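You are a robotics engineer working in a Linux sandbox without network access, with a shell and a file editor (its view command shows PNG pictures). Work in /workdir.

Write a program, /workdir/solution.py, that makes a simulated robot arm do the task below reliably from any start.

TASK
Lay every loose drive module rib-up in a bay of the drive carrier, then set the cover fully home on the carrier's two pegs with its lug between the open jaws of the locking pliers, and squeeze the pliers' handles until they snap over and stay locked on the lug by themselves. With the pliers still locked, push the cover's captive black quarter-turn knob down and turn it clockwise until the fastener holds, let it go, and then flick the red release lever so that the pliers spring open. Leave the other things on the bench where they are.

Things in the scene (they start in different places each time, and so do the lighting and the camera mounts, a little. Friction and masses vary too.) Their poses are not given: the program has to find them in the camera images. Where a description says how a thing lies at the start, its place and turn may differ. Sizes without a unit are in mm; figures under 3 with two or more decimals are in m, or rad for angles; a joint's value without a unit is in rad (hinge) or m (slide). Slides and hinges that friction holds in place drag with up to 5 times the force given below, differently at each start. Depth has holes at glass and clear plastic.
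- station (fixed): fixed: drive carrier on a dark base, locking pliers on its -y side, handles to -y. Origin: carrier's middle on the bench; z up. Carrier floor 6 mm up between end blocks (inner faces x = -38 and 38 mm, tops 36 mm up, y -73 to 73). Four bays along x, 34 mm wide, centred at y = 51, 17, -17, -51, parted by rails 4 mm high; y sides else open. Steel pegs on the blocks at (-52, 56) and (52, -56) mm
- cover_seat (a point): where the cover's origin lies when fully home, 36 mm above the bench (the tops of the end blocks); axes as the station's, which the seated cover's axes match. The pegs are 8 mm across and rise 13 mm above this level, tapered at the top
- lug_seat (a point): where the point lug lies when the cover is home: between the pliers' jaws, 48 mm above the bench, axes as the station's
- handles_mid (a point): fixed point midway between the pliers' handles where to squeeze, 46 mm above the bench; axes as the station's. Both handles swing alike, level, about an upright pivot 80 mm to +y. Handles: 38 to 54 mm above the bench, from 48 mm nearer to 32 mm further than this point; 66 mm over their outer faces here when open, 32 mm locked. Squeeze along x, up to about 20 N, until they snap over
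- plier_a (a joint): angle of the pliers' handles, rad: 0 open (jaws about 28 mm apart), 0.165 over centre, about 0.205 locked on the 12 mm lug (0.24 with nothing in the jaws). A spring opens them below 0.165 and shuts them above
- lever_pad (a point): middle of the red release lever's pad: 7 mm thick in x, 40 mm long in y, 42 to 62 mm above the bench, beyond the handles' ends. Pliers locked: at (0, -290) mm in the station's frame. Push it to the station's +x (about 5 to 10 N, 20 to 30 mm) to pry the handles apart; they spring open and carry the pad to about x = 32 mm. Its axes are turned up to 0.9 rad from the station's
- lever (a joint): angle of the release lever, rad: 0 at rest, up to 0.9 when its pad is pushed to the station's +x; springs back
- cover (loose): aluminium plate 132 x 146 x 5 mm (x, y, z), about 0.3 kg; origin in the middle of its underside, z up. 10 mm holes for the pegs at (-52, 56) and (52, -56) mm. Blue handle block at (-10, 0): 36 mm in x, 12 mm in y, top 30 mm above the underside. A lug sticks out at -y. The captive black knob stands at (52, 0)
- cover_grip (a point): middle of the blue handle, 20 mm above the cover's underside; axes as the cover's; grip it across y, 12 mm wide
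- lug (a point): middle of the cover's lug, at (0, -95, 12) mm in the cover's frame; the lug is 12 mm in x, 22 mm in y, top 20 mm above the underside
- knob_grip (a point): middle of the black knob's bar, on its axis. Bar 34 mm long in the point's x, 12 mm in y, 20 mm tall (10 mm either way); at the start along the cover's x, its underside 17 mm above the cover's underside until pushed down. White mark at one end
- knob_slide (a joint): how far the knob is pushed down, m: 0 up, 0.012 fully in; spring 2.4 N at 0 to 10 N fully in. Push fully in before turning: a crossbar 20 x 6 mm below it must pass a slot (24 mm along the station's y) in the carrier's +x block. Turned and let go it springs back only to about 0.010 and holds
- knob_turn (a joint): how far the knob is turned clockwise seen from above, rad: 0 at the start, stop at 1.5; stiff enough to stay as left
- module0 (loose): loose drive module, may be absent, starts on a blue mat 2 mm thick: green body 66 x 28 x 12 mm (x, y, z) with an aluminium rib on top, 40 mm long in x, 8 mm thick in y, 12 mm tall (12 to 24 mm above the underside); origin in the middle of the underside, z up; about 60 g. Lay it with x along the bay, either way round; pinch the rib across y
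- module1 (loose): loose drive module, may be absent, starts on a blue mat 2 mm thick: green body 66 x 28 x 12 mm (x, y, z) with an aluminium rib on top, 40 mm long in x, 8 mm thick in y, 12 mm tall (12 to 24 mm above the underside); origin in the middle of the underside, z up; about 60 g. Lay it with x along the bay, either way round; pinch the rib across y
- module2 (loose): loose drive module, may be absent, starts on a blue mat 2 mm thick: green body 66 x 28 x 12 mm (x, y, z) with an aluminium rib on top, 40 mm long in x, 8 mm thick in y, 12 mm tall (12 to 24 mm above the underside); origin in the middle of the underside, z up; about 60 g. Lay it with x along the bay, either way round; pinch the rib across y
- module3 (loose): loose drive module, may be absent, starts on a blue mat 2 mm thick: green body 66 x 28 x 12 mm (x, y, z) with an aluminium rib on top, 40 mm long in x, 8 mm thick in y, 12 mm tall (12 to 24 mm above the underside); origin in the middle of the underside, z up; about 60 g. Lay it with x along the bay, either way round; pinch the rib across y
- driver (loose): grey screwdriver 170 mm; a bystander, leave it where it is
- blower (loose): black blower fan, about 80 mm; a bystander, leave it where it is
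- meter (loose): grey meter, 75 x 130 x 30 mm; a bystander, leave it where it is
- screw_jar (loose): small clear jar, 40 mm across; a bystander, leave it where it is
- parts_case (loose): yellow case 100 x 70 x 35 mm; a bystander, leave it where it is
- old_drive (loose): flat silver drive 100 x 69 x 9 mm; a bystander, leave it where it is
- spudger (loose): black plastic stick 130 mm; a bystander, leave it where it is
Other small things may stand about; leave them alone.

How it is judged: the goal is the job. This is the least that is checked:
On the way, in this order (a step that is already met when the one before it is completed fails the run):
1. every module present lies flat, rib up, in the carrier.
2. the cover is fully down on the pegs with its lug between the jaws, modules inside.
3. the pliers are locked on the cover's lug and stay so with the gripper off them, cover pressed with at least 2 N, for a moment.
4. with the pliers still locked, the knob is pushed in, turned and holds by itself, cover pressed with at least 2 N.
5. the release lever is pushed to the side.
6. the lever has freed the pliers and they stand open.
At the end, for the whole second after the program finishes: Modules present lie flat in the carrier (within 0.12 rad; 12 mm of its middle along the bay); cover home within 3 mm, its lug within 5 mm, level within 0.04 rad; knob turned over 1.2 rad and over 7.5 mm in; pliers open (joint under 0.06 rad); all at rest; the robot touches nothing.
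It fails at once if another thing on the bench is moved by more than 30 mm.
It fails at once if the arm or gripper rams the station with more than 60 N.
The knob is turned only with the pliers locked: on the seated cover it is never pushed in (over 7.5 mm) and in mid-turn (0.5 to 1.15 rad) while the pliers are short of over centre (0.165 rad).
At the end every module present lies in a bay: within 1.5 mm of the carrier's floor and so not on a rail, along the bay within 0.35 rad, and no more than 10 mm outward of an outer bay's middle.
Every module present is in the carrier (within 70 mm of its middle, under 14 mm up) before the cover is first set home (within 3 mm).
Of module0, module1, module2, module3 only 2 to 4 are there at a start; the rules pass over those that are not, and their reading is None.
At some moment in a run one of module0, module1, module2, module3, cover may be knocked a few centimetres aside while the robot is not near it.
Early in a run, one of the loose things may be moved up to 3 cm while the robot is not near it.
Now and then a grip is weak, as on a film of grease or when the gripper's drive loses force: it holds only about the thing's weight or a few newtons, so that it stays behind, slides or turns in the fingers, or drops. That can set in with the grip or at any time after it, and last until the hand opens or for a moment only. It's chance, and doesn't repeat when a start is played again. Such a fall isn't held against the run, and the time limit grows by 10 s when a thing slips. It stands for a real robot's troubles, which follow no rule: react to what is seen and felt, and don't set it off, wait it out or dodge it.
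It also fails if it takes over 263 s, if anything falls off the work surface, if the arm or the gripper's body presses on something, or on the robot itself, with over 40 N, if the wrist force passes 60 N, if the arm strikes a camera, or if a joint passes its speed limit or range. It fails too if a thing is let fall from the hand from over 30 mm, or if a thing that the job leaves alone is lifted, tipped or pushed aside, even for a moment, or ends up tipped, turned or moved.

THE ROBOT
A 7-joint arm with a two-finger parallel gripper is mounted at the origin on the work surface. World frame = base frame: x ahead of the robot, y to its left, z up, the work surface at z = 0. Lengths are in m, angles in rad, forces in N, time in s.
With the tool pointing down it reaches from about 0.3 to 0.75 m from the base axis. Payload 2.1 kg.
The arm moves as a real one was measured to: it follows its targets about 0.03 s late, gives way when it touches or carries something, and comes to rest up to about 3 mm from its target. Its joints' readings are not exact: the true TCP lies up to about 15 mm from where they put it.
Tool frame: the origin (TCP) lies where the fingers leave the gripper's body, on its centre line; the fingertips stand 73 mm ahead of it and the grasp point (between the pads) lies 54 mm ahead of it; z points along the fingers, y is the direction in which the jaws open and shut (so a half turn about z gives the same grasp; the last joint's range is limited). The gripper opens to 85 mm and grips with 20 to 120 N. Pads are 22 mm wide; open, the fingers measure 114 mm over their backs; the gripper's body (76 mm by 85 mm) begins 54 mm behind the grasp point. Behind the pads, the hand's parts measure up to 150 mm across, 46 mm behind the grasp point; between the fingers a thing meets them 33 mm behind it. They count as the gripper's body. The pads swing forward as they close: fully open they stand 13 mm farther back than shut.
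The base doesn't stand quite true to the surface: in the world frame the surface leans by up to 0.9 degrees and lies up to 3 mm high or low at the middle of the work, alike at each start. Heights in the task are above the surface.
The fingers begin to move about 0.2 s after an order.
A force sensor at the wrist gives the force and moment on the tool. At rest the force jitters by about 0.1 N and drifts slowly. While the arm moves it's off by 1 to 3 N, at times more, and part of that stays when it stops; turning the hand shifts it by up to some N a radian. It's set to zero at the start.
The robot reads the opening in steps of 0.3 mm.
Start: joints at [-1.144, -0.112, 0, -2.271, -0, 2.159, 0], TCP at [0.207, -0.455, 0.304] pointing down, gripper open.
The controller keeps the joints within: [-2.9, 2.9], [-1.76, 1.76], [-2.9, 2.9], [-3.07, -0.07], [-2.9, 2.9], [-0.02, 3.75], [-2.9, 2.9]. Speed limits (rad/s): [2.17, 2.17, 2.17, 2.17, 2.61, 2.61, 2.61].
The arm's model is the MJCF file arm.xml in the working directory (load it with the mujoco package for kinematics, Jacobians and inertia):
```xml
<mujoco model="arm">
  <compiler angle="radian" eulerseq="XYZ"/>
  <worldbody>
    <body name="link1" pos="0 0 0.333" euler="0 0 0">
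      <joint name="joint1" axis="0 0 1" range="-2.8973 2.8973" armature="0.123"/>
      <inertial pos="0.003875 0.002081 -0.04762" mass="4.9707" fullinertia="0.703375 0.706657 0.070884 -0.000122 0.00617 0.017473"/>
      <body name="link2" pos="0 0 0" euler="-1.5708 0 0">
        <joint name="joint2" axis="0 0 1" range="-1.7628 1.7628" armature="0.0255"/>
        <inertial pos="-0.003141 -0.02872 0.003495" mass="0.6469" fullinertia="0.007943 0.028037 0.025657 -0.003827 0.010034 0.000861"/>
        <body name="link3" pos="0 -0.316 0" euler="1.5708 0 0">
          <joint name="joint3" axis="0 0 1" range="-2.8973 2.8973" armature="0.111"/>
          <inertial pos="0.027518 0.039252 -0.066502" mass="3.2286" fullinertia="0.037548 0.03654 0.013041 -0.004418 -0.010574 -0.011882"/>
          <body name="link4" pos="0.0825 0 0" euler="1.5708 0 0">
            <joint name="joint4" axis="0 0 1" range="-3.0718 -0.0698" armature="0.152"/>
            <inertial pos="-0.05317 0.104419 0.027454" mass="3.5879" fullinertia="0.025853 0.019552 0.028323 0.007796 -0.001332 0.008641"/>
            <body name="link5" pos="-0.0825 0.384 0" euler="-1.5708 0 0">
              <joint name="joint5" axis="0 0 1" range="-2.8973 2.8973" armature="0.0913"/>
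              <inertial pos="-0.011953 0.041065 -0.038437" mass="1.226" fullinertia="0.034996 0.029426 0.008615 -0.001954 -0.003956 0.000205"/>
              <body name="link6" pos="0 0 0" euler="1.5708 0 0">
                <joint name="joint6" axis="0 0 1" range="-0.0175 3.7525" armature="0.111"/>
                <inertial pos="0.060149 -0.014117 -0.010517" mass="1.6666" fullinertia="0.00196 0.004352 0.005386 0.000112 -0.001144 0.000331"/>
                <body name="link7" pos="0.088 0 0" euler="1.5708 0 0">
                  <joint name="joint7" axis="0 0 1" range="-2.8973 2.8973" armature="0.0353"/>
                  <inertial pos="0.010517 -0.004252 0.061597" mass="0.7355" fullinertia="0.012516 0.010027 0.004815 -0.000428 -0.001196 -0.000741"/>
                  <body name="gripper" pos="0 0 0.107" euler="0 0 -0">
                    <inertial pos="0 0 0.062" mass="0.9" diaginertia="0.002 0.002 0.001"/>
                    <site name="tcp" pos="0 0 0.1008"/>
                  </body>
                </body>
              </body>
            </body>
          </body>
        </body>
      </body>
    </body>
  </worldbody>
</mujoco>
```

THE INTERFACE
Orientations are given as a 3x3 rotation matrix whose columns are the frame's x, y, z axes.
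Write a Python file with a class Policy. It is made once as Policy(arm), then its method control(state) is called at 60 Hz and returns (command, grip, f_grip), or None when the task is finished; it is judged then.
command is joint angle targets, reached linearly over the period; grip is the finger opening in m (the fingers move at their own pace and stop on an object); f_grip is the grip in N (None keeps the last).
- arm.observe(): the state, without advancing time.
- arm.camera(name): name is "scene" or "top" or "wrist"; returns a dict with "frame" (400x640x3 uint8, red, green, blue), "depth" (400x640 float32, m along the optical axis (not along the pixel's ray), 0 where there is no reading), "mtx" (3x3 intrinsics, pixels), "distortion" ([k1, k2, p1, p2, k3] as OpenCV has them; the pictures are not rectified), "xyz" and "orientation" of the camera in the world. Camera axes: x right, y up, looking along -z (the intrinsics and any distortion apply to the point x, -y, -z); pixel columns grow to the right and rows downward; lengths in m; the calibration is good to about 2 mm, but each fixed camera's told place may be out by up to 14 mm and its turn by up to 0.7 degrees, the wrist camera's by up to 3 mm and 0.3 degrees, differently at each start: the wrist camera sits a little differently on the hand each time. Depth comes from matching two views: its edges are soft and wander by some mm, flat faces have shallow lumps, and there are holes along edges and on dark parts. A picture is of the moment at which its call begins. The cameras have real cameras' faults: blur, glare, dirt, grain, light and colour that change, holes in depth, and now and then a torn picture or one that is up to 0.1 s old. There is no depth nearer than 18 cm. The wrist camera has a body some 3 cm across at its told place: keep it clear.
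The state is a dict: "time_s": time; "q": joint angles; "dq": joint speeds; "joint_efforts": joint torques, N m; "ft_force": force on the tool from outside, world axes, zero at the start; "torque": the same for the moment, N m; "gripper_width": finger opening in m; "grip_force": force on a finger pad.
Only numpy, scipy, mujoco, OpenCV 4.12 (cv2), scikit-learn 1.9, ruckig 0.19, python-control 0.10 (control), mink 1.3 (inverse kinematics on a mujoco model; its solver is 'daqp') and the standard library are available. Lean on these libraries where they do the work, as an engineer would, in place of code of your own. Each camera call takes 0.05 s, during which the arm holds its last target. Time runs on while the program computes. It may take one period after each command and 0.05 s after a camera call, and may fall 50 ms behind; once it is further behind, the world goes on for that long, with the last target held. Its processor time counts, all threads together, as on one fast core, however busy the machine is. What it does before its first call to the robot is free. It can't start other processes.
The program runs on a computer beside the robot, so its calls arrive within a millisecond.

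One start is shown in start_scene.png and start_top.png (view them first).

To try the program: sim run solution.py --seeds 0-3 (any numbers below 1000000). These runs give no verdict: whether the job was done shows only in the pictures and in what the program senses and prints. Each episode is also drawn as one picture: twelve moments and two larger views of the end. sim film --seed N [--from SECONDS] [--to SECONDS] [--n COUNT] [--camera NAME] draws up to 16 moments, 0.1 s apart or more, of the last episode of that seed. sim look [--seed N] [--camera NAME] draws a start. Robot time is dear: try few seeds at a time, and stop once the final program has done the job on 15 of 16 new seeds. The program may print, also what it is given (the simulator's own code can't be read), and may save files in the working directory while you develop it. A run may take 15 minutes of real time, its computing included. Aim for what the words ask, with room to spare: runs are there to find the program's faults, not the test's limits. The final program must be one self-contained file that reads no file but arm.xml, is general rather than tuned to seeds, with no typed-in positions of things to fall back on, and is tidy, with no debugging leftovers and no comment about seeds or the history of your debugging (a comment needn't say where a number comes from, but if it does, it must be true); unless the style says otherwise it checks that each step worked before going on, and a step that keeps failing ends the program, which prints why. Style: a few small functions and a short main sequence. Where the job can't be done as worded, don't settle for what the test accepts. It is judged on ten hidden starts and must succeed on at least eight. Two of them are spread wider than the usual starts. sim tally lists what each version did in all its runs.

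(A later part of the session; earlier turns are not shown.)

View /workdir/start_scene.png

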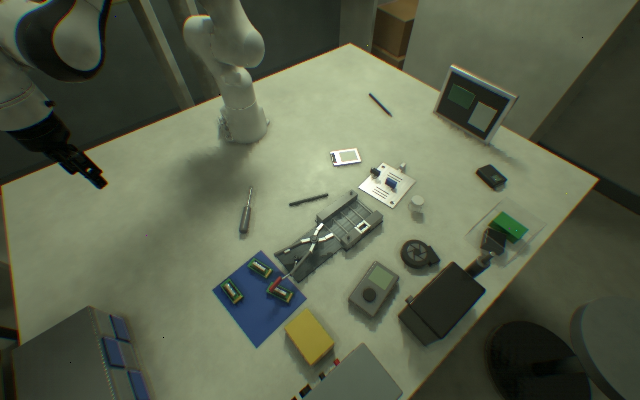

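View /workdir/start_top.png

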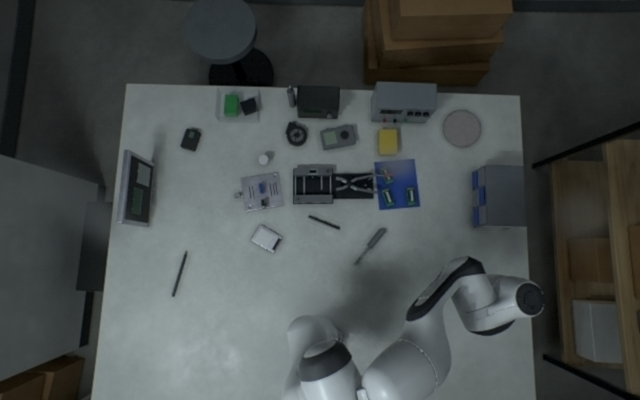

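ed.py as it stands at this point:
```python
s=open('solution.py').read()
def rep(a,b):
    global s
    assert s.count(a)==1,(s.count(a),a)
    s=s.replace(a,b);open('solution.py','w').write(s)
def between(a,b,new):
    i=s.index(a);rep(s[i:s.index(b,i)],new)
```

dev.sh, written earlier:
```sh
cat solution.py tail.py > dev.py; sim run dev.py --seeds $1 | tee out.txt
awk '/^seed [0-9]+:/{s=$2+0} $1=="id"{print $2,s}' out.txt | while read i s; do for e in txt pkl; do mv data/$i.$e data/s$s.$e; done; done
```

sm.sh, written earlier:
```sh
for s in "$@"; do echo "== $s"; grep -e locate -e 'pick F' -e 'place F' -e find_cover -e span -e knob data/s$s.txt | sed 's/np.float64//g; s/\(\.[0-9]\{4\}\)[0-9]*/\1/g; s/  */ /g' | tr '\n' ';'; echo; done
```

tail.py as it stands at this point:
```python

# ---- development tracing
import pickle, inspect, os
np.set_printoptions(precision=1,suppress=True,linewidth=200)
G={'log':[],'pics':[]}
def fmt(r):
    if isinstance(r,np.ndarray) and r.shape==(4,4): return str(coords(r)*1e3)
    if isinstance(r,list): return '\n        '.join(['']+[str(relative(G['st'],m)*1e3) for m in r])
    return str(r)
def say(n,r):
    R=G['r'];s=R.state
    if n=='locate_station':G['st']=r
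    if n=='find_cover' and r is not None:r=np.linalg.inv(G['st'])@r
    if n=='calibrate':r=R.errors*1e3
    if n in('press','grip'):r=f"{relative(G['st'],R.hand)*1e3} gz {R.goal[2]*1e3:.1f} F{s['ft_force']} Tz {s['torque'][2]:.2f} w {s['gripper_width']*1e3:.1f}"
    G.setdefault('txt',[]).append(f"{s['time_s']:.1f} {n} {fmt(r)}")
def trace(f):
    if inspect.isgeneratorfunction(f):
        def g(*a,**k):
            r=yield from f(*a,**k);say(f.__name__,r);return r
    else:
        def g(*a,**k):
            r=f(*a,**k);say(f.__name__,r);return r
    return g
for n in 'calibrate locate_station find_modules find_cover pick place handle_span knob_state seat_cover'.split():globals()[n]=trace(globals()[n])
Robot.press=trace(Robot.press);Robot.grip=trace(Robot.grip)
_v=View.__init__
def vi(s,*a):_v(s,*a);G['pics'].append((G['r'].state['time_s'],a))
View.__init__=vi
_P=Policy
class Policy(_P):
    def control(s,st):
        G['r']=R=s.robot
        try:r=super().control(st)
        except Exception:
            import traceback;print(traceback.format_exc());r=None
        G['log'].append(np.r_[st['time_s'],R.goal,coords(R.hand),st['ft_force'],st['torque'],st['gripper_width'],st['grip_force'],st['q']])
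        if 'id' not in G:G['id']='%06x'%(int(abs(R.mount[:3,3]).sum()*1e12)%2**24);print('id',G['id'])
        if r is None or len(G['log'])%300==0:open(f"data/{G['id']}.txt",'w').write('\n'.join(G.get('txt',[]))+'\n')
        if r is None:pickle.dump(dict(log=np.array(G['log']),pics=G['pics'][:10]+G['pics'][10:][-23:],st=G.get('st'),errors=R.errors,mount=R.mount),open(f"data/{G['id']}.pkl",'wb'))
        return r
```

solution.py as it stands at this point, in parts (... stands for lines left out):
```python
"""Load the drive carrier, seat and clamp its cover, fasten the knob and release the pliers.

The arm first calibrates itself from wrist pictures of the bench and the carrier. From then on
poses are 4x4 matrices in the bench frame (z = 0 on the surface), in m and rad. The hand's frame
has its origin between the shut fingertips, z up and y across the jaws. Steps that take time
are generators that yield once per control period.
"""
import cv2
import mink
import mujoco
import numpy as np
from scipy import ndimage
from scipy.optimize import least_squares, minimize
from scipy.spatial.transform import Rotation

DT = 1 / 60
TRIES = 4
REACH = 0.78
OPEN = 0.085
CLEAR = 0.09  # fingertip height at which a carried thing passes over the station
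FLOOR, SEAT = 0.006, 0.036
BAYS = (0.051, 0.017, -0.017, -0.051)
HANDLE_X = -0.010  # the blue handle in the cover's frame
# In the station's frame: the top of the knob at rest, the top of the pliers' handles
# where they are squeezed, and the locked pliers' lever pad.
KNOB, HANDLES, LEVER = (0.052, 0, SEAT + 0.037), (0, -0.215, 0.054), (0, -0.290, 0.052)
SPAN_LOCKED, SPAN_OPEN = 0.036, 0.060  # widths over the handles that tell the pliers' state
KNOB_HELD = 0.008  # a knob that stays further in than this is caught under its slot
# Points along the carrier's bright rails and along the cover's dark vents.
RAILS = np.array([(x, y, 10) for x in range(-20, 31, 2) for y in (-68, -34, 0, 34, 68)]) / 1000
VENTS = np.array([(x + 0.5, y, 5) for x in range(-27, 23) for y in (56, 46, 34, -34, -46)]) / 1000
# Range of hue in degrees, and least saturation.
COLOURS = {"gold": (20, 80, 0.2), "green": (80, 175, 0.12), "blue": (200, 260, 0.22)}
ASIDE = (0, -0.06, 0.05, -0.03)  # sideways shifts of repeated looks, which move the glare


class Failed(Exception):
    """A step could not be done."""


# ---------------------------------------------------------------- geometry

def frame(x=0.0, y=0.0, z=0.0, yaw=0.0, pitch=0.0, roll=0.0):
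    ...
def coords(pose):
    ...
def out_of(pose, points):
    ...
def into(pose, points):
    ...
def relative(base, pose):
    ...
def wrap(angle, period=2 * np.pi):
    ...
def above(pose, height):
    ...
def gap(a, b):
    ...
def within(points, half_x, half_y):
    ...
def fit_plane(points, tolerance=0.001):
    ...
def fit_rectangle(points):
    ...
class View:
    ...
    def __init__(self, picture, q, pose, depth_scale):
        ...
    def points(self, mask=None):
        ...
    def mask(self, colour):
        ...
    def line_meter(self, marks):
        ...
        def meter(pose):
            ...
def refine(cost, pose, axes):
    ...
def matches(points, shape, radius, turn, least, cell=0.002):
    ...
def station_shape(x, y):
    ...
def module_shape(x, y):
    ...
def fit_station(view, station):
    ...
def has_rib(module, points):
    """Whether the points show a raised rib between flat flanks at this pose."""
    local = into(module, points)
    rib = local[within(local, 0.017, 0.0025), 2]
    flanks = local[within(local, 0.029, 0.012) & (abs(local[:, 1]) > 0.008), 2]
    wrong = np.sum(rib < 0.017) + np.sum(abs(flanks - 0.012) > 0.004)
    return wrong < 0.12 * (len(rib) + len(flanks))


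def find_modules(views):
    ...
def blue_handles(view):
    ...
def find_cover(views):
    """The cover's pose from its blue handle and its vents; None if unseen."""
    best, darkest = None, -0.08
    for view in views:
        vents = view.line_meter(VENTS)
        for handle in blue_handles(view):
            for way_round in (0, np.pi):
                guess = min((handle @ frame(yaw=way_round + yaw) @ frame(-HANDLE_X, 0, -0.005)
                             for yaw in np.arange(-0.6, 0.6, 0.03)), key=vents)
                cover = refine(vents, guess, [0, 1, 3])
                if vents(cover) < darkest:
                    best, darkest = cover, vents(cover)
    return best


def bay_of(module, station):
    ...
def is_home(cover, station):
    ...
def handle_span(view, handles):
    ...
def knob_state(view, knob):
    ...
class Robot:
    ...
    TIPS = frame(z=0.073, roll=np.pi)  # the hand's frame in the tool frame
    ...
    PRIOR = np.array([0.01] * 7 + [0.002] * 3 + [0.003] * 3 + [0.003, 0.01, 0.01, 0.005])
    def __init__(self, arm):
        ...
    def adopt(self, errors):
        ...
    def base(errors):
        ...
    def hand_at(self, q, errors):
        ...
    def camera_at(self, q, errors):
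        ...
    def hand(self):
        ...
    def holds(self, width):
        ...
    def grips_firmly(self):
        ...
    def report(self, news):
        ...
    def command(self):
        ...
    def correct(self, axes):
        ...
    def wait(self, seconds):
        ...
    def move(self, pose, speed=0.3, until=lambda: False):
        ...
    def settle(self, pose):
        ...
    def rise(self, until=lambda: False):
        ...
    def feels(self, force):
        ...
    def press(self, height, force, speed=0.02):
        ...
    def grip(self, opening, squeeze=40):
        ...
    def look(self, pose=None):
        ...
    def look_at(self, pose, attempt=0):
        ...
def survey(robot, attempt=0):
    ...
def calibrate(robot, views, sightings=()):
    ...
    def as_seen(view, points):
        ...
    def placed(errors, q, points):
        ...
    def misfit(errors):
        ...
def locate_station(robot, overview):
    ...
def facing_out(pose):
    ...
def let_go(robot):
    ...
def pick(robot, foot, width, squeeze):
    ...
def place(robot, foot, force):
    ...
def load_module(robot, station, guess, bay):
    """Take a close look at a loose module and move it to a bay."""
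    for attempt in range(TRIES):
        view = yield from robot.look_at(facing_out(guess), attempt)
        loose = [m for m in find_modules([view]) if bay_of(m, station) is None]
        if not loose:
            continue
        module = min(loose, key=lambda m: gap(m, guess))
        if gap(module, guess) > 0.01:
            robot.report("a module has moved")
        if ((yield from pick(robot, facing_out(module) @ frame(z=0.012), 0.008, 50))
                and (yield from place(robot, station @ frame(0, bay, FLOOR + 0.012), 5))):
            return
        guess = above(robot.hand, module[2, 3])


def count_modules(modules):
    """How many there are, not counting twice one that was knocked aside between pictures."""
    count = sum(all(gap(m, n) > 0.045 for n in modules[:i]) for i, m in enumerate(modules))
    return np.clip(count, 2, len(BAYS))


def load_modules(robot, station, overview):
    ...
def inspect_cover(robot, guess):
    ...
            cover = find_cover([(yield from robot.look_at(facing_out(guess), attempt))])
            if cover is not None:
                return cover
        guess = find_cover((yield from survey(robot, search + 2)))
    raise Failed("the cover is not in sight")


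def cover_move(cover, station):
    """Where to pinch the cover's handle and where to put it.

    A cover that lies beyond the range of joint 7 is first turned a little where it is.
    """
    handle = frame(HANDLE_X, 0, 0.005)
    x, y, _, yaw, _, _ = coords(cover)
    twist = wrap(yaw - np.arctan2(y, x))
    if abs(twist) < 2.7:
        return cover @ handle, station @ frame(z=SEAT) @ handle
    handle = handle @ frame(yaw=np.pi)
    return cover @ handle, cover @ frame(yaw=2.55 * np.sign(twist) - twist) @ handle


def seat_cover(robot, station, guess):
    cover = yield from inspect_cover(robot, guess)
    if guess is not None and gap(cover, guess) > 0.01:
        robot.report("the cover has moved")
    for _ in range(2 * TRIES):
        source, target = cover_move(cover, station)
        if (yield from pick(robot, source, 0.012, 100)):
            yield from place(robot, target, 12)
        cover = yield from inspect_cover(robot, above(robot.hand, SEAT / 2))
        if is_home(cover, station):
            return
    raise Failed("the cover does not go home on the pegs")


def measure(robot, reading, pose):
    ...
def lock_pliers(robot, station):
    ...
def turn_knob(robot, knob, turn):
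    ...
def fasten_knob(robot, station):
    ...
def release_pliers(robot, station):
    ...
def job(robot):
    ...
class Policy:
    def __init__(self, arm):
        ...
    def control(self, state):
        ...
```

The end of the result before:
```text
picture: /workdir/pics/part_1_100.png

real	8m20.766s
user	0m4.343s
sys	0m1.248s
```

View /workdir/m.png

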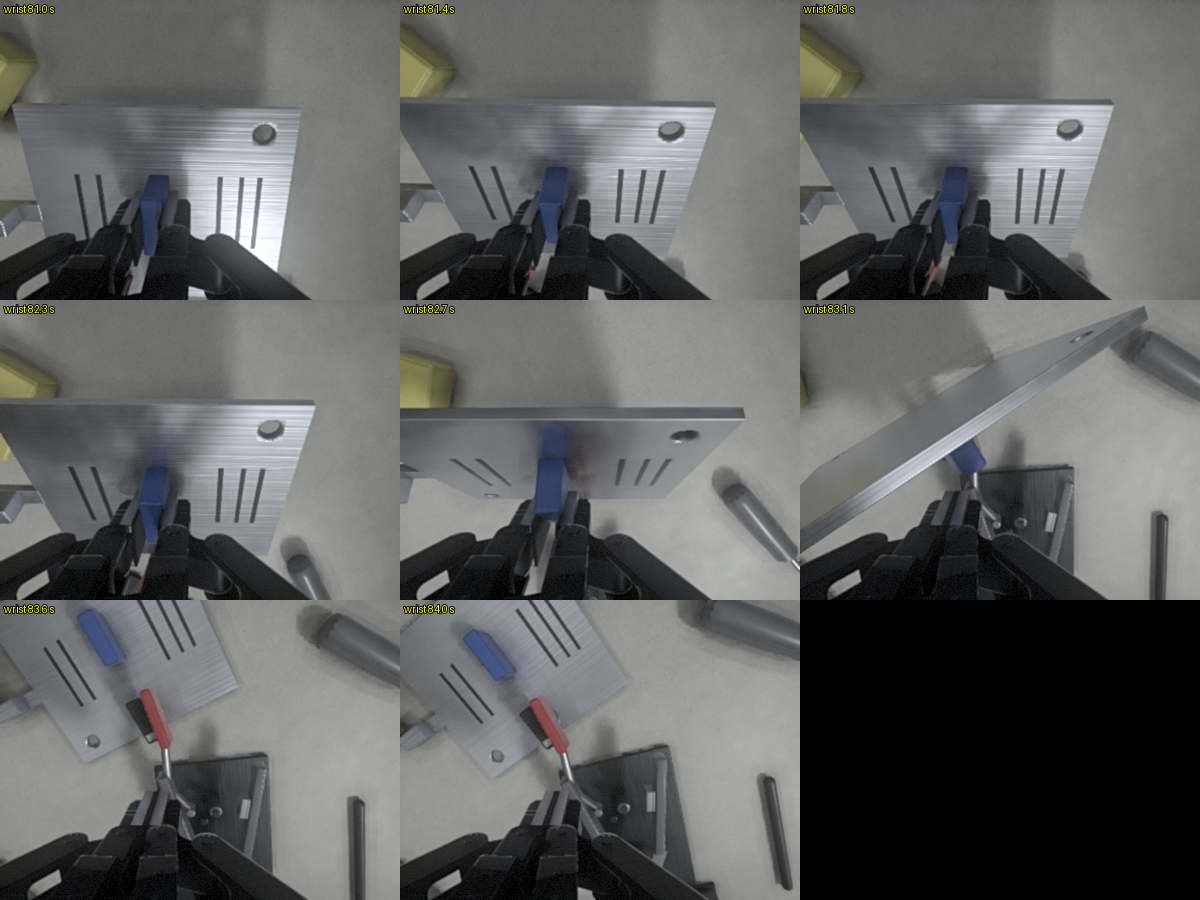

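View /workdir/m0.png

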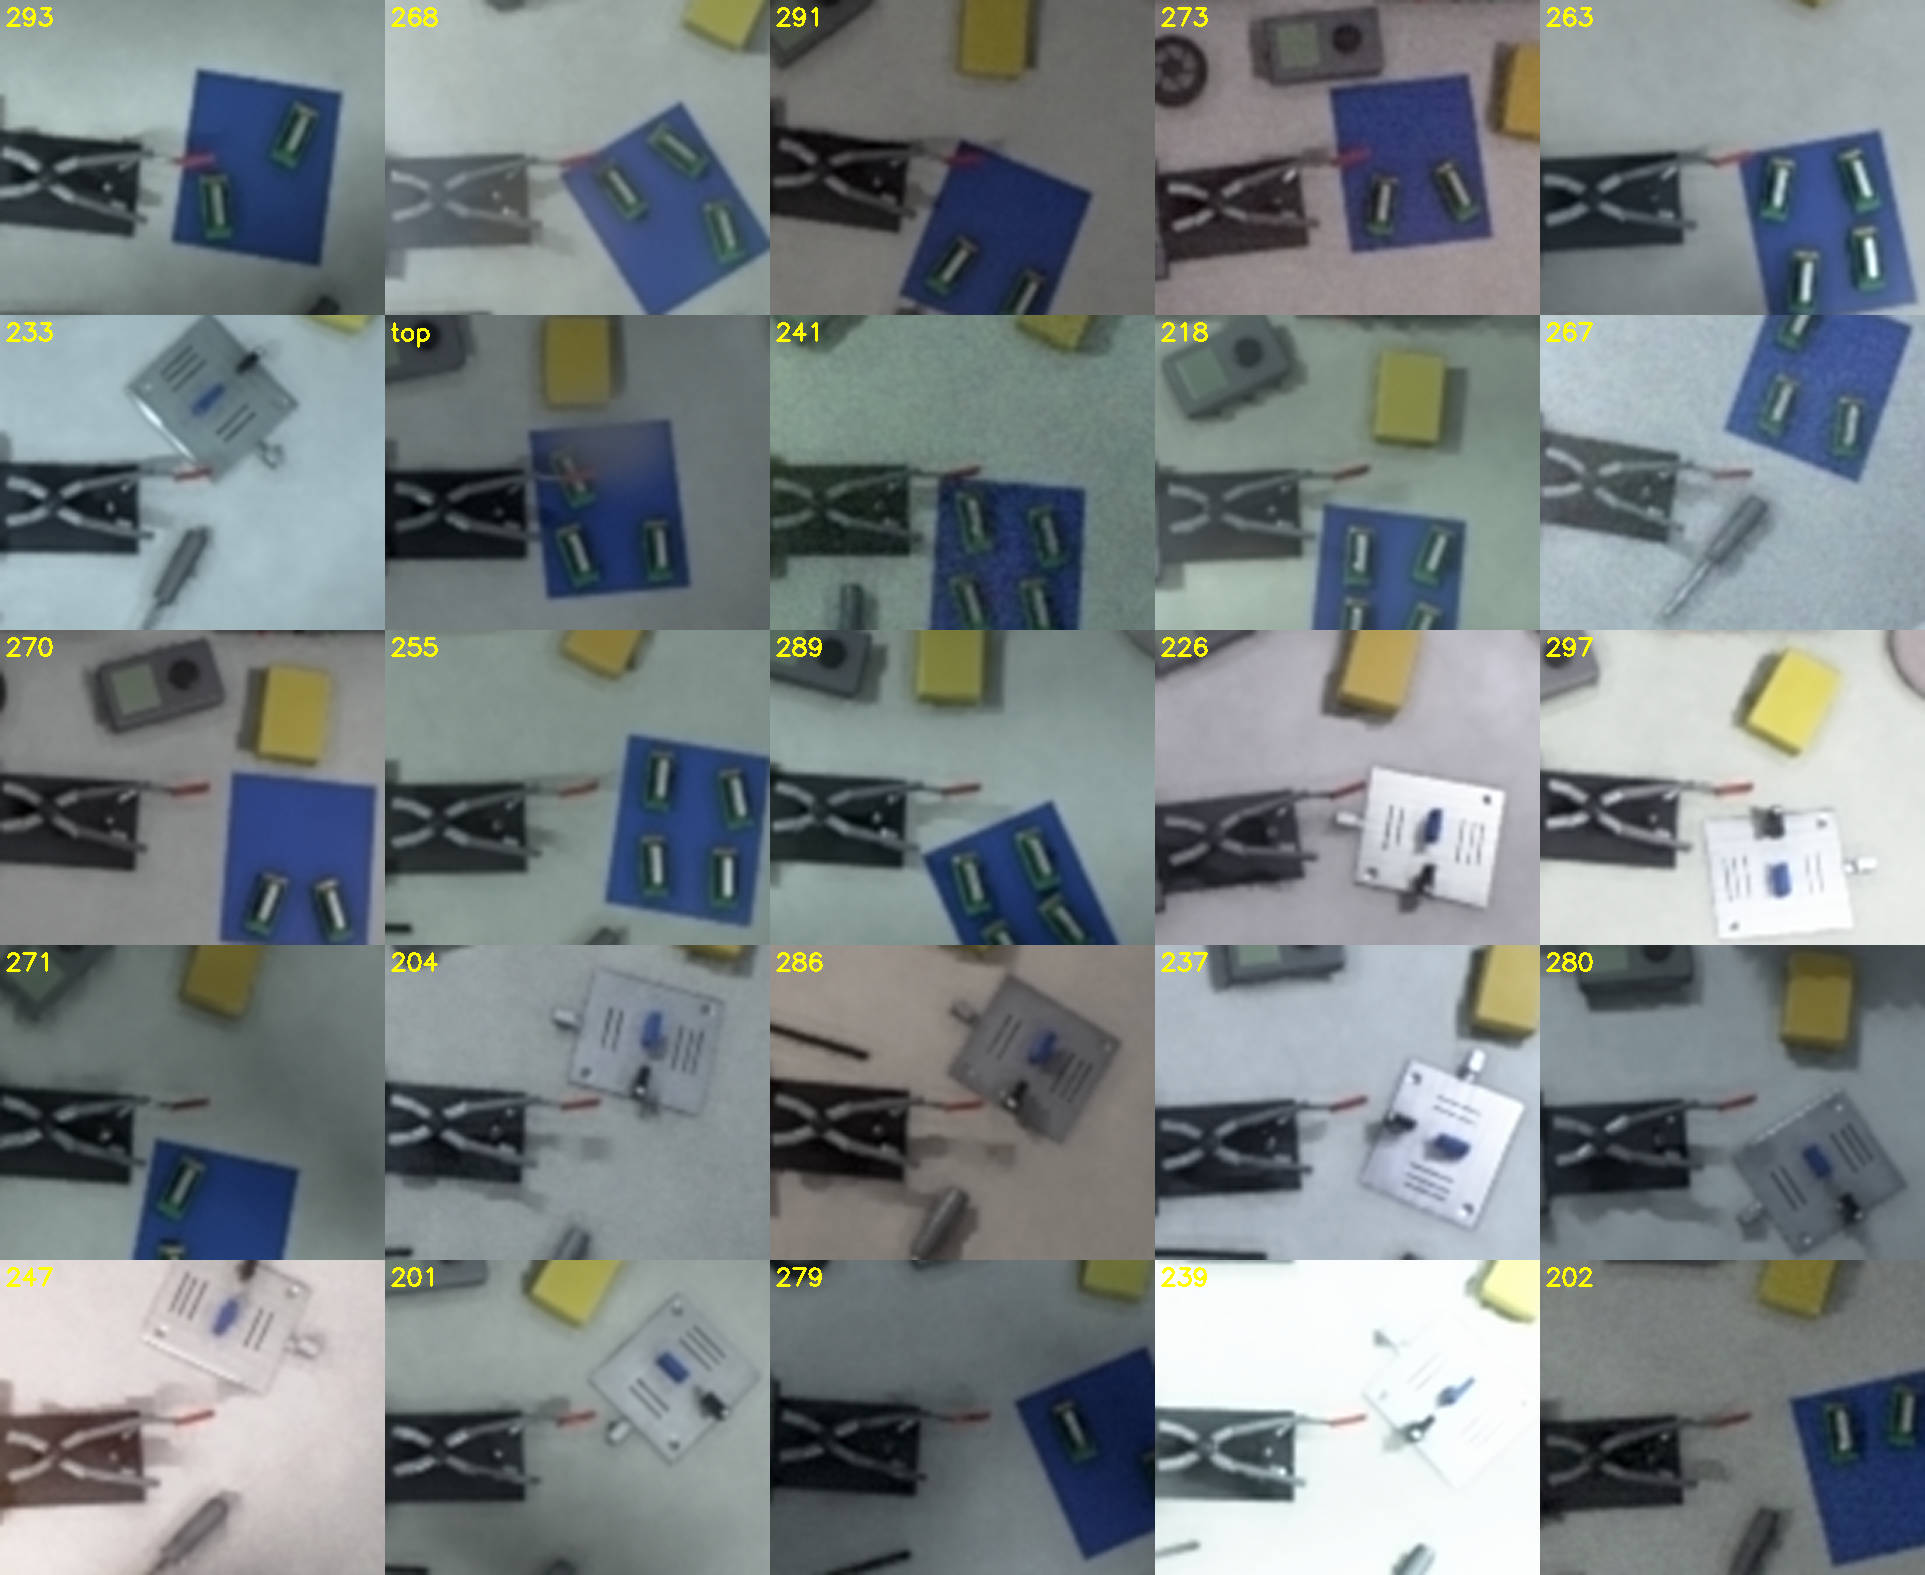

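```bash
cd /workdir; python - <<'E'
from ed import *
rep("import cv2\n","from typing import NamedTuple\n\nimport cv2\n")
rep("HANDLE_X = -0.010  # the blue handle in the cover's frame\n","")
rep("frame(-HANDLE_X, 0, -0.005)","frame(*-COVER.foot)")
rep("# Range of hue",'''# Points on the open pliers' handles and lever, which overhang the bench.
OVERHANG = np.vstack([np.linspace((*a, z), (*b, z), 15) for z in (40, 51, 62) for a, b in (
    ((-24, -190), (-35, -242)), ((24, -190), (35, -242)),
    ((30, -242), (27, -262)), ((27, -262), (39, -309)))]) / 1000
# Range of hue''')
rep('''class Failed(''','''class Part(NamedTuple):
    """How a kind of loose part is handled."""
    foot: np.ndarray  # where the bar that is pinched stands on it
    width: float  # of that bar
    squeeze: float  # grip force
    push: float  # force with which it is set down
    room: tuple  # rectangles (y of middle, half x, half y) that it and the fingers need to rise


MODULE = Part(np.array([0, 0, 0.012]), 0.008, 50, 5, ((0, 0.042, 0.023), (0, 0.022, 0.045)))
COVER = Part(np.array([-0.01, 0, 0.005]), 0.012, 100, 12,
             ((0, 0.077, 0.082), (-0.09, 0.016, 0.026)))


class Failed(''')
rep("    local = into(module, points)\n","    local = into(module, points)\n    local = local[local[:, 2] < 0.028]\n")
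between("def pick(","def count_modules",'''def pinch(robot, pose, kind):
    """Come down over a bar and close on it, with the fingertips just above this pose."""
    robot.opening = kind.width + 0.014
    yield from robot.move(frame(z=max(CLEAR - pose[2, 3], 0.04)) @ pose)
    yield from robot.settle(frame(z=0.028) @ pose)
    yield from robot.press(pose[2, 3] + 0.002, 6, speed=0.03)
    yield from robot.grip(0, kind.squeeze)
    return robot.holds(kind.width)


def carry(robot, source, target, kind):
    """Lift a part from one hand pose to another. If the lift goes wrong, put the part back."""
    def slips_or_snags():
        return not robot.grips_firmly() or robot.state["ft_force"][2] < -14

    if not ((yield from pinch(robot, source, kind)) and (yield from robot.rise(slips_or_snags))):
        robot.report("the grip did not hold")
        if not robot.holds(0):
            yield from robot.wait(0.3)  # the sudden stop shakes the force reading
            yield from robot.press(source[2, 3] + 0.002, 6, speed=0.03)
        yield from let_go(robot)
        return False
    yield from robot.move(above(target, robot.goal[2]))
    if robot.holds(0):
        robot.report("the part was dropped on the way")
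        return False
    yield from robot.settle(frame(z=0.035) @ target)
    yield from robot.press(target[2, 3] - 0.005, kind.push)
    yield from let_go(robot)
    return True


def in_room(points, pose, kind):
    """Which points lie in the room that a part at this pose needs."""
    local = into(pose, points)
    return np.any([within(local - [0, y, 0], *half) for y, *half in kind.room], axis=0)


def under_pliers(pose, kind, station):
    return pose[2, 3] < 0.02 and in_room(out_of(station, OVERHANG), pose, kind).any()


def free_spot(robot, station, pose, kind, turn=0.0):
    """A pose near the part's, turned as asked, that is clear of the pliers and other things."""
    points = np.vstack([view.points() for view in (yield from survey(robot))])[::4]
    points = points[(points[:, 2] > 0.004) & within(into(pose, points), 0.25, 0.25)]
    others = points[~in_room(points, pose, kind)]
    spots = []
    for heading in coords(station)[3] - np.linspace(0, np.pi, 13):
        crowding = 0
        for distance in np.arange(0, 0.12, 0.005):
            spot, further = (frame(d * np.cos(heading), d * np.sin(heading)) @ pose
                             @ frame(yaw=turn) for d in (distance, distance + 0.005))
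            crowding = max(crowding, in_room(others, further, kind).sum())
            if not any(under_pliers(p, kind, station) for p in (spot, further)):
                spots.append((distance + 0.002 * crowding, further))
                break
    if not spots:
        raise Failed("a part is trapped under the pliers")
    return min(spots, key=lambda spot: spot[0])[1]


def pull_out(robot, station, pose, kind):
    """Slide a part from under the pliers, leaning the hand away from them where necessary."""
    robot.report("a part lies under the pliers")
    shift = frame(*((yield from free_spot(robot, station, pose, kind)) - pose)[:2, 3])
    foot = facing_out(pose @ frame(*kind.foot))
    grasps = [foot @ frame(0.036 * lean, 0, 0.01 * abs(lean), pitch=lean)
              for lean in (0, 0.2, -0.2, 0.35, -0.35, 0.5, -0.5)]
    overhang = out_of(station, OVERHANG)
    grasp = min(grasps, key=lambda hand: within(into(hand, overhang), 0.022, 0.045).sum())
    if (yield from pinch(robot, grasp, kind)):
        yield from robot.move(shift @ frame(z=0.003) @ grasp, speed=0.04, until=robot.feels(12))
    yield from let_go(robot)


def load_module(robot, station, guess, bay):
    """Take a close look at a loose module and move it to a bay."""
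    foot, target = frame(*MODULE.foot), station @ frame(0, bay, FLOOR)
    for attempt in range(TRIES):
        view = yield from robot.look_at(facing_out(guess), attempt)
        loose = [m for m in find_modules([view]) if bay_of(m, station) is None]
        if not loose:
            continue
        module = min(loose, key=lambda m: gap(m, guess))
        if under_pliers(module, MODULE, station):
            yield from pull_out(robot, station, module, MODULE)
        elif (yield from carry(robot, facing_out(module) @ foot, target @ foot, MODULE)):
            return
        guess = above(robot.hand, module[2, 3])


''')
rep('''gap(m, guess))
''','''gap(m, guess))
        if attempt == 0 and gap(module, guess) > 0.01:
            robot.report("a module has moved")
''')
between("def cover_move","def seat_cover",'''def move_cover(robot, station, cover):
    """Carry the cover to its seat, or first free it, or turn it to within joint 7's range."""
    x, y, _, yaw, _, _ = coords(cover)
    twist, foot = wrap(yaw - np.arctan2(y, x)), frame(*COVER.foot)
    if under_pliers(cover, COVER, station):
        yield from pull_out(robot, station, cover, COVER)
    elif abs(twist) > 2.7:
        turned = yield from free_spot(robot, station, cover, COVER, 2.5 * np.sign(twist) - twist)
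        foot = foot @ frame(yaw=np.pi)
        yield from carry(robot, cover @ foot, turned @ foot, COVER)
    else:
        yield from carry(robot, cover @ foot, station @ frame(z=SEAT) @ foot, COVER)


''')
between("        source, target = cover_move","        cover = yield from inspect_cover(robot, above","        yield from move_cover(robot, station, cover)\n")
E
sed -i 's/ pick place / carry pinch free_spot /' tail.py; sed -i "s/-e 'pick F' -e 'place F'/-e 'carry F' -e free_spot/" sm.sh
cat > inject.py <<'E'

# ---- test only: first push the nearest module right under the lever pad, then start afresh
_lm=load_modules
def load_modules(robot,station,overview):
    t=station@frame(.032,-.285,.002,.3);m=min(find_modules(overview),key=lambda m:gap(m,t))
    m=facing_out(min(find_modules([(yield from robot.look_at(facing_out(m)))]),key=lambda n:gap(m,n)));g=frame(-.02,0,.017,pitch=-.5)
    yield from pinch(robot,m@g,MODULE)
    yield from robot.move(frame(z=.003)@t@g,speed=.04,until=robot.feels(12))
    yield from let_go(robot)
    return (yield from _lm(robot,station,(yield from survey(robot))))
E
bash flt.sh 273 | grep -v -e printed -e ' id '; sed -n '/locate/,/^8[0-9]/p' data/s273.txt; bash dev.sh 100,293,233 | grep -v -e printed -e ' id '; bash sm.sh 100 293 233
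```

```text
seed 273: ran (145.06 s, 1.76 s of it while the program computed)
  peaks (forces smoothed over 0.04 s; joint_speed as a share of its limit): {'wrist_N': 19.66, 'joint_speed': 1.0}
    43 s: a part lies under the pliers
    63 s: the grip did not hold
    144 s: done
seed 273 drawn, picture: /workdir/pics/film_27_273.png
1 run
21.6 locate_station [561.4 121.6   0.  108.1   0.    0. ]
21.6 find_modules 
        [ -17.1 -318.6    2.2 2874.9    7.6    7.6]
        [ -10.3 -402.6    2.   318.6    2.6  -17.3]
24.4 find_modules 
        [ -38.7 -379.8    2.   107.    -5.8    3.6]
27.7 press [ -58.7 -382.    22.7  105.  -507.6    9.1] gz 20.8 F[-0.3  0.6  0.2] Tz 0.02 w 22.1
28.3 grip [ -57.9 -382.6   21.5  106.  -508.4    7.4] gz 20.8 F[-0.6  0.7 -0.2] Tz 0.02 w 4.5
28.3 pinch True
32.3 grip [  13.4 -292.1   23.2  301.9 -503.8   -1.6] gz 22.7 F[-0.7  0.5  0.1] Tz 0.03 w 16.4
40.4 find_modules 
        [ -10.3 -404.8    2.3  284.9   -2.4    0.4]
        [  28.4 -286.1    1.7  343.8   -6.7    6.2]
42.7 find_modules 
        [  29.1 -286.     2.1  344.3   -5.8    4.5]
        [  -5.4 -403.3    2.2  280.5   -1.4   -1.6]
50.0 free_spot [ 579.2 -175.8    2.1  452.4   -5.8    4.5]
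54.2 press [  12.1 -292.1   22.7  341.8 -505.1    7.1] gz 21.0 F[-0.7  0.7 -0.1] Tz 0.02 w 22.1
54.8 grip [  12.9 -292.7   21.5  342.5 -505.9    5.4] gz 21.0 F[-1.   0.6 -0.3] Tz 0.03 w 4.5
54.8 pinch True
57.1 grip [ -30.  -304.9   21.5  342.4 -502.7    1.7] gz 21.5 F[-0.8  0.6  0.3] Tz 0.02 w 16.4
59.3 find_modules 
        [ -13.8 -299.2    2.   350.4   -3.1   -2.1]
        [ -10.1 -405.1    2.2  275.    -6.3   -8.3]
62.4 press [ -13.9 -299.2   17.6  350.2   -2.2   -1.7] gz 16.0 F[-0.6  0.5  0.1] Tz 0.02 w 22.1
63.1 grip [ -12.8 -299.6   16.5  350.1   -3.8   -3.1] gz 16.0 F[-0.6  0.7 -0.7] Tz 0.02 w 7.4
63.1 pinch True
63.4 press [ -12.8 -299.6   16.5  350.1   -3.8   -3.1] gz 16.0 F[-0.7  0.7 -0.9] Tz 0.02 w 7.4
64.2 grip [ -12.8 -299.6   16.5  350.1   -3.9   -3.1] gz 16.5 F[-0.6  0.6 -0.2] Tz 0.02 w 19.2
65.1 carry False
66.3 find_modules 
        [ -13.3 -299.3    2.1  353.9   -3.9   -0.1]
        [ -10.  -404.5    2.1  293.8   -4.3  -13. ]
69.4 press [ -13.4 -299.4   17.7  353.9   -3.5    0.2] gz 16.1 F[-0.9  0.8  0.2] Tz 0.02 w 22.1
70.0 grip [ -12.3 -299.9   16.7  353.8   -5.2   -1.2] gz 16.1 F[-0.6  0.6  0.3] Tz 0.02 w 6.2
70.0 pinch True
75.5 press [ 0.1 51.  20.5  0.   2.2 -0.7] gz 18.7 F[-4.4 -1.   9.6] Tz 0.03 w 6.2
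76.3 grip [ 1.2 51.2 21.   0.   0.2 -0.4] gz 20.5 F[-0.5  0.6 -0. ] Tz 0.02 w 18.1
77.2 carry True
78.4 find_modules 
        [-0.1 51.3  6.  -4.8 -3.1 -3.7]
80.4 find_modules 
seed 100: ran (137.46 s, 1.89 s of it while the program computed)
  peaks (forces smoothed over 0.04 s; joint_speed as a share of its limit): {'wrist_N': 19.31, 'joint_speed': 0.86}
    73 s: a part lies under the pliers
    136 s: done
seed 293: ran (106.3 s, 1.33 s of it while the program computed)
  peaks (forces smoothed over 0.04 s; joint_speed as a share of its limit): {'wrist_N': 20.07, 'joint_speed': 0.67}
    105 s: done
seed 233: ran (129.97 s, 1.76 s of it while the program computed)
  peaks (forces smoothed over 0.04 s; joint_speed as a share of its limit): {'wrist_N': 14.66, 'joint_speed': 0.86}
    74 s: a part lies under the pliers
    129 s: done
seed 100 drawn, picture: /workdir/pics/film_30_100.png
seed 233 drawn, picture: /workdir/pics/film_30_233.png
seed 293 drawn, picture: /workdir/pics/film_30_293.png
3 run
== 100
21.6 locate_station [ 536.1 60.2 0. -144.2 0. 0. ];70.1 find_cover [ 45.7 -354. 0.1 2246.2 -2. -3. ];73.3 find_cover [ 45.7 -354.3 -0. 2247. 0. -1.3];80.7 free_spot [ 536.3 -346.6 -0. 2102.8 0. -1.3];90.4 find_cover [ 58.5 -401.2 0.1 2243.2 -1.2 0.1];108.7 find_cover [ 1. -0.2 35.9 0.1 0.3 -0.8];118.0 handle_span 0.0292;129.2 knob_state ((1.4888), (0.0097));136.1 handle_span 0.0641;
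== 293
21.4 locate_station [433.4 109.6 0. -81.5 0. 0. ];58.0 find_cover [ 182.5 132. -0.3 -1415.2 1. 1.8];61.4 find_cover [ 182. 131.8 -0.1 -1418.9 0.5 0.3];77.6 find_cover [ 1.2 0. 35.9 -4.1 -0.7 0.2];86.9 handle_span 0.0304;98.0 knob_state ((1.4974), (0.0099));105.0 handle_span 0.0646;
== 233
21.9 locate_station [468. 27. 0. -22.1 0. 0. ];70.4 find_cover [ 128.5 -315.9 0.1 -809.8 -1.7 1.3];73.5 find_cover [ 128.1 -315.9 0.1 -810.5 -1.9 1.3];80.7 free_spot [ 608.4 -297.3 0.1 -832.5 -1.9 1.3];89.6 find_cover [ 147.3 -320.6 -0. -808. -1.8 -0. ];101.5 find_cover [-0.6 0. 35.8 -0.8 1. 0.6];110.8 handle_span 0.0296;121.7 knob_state ((1.5200), (0.0098));128.6 handle_span 0.0650;
```

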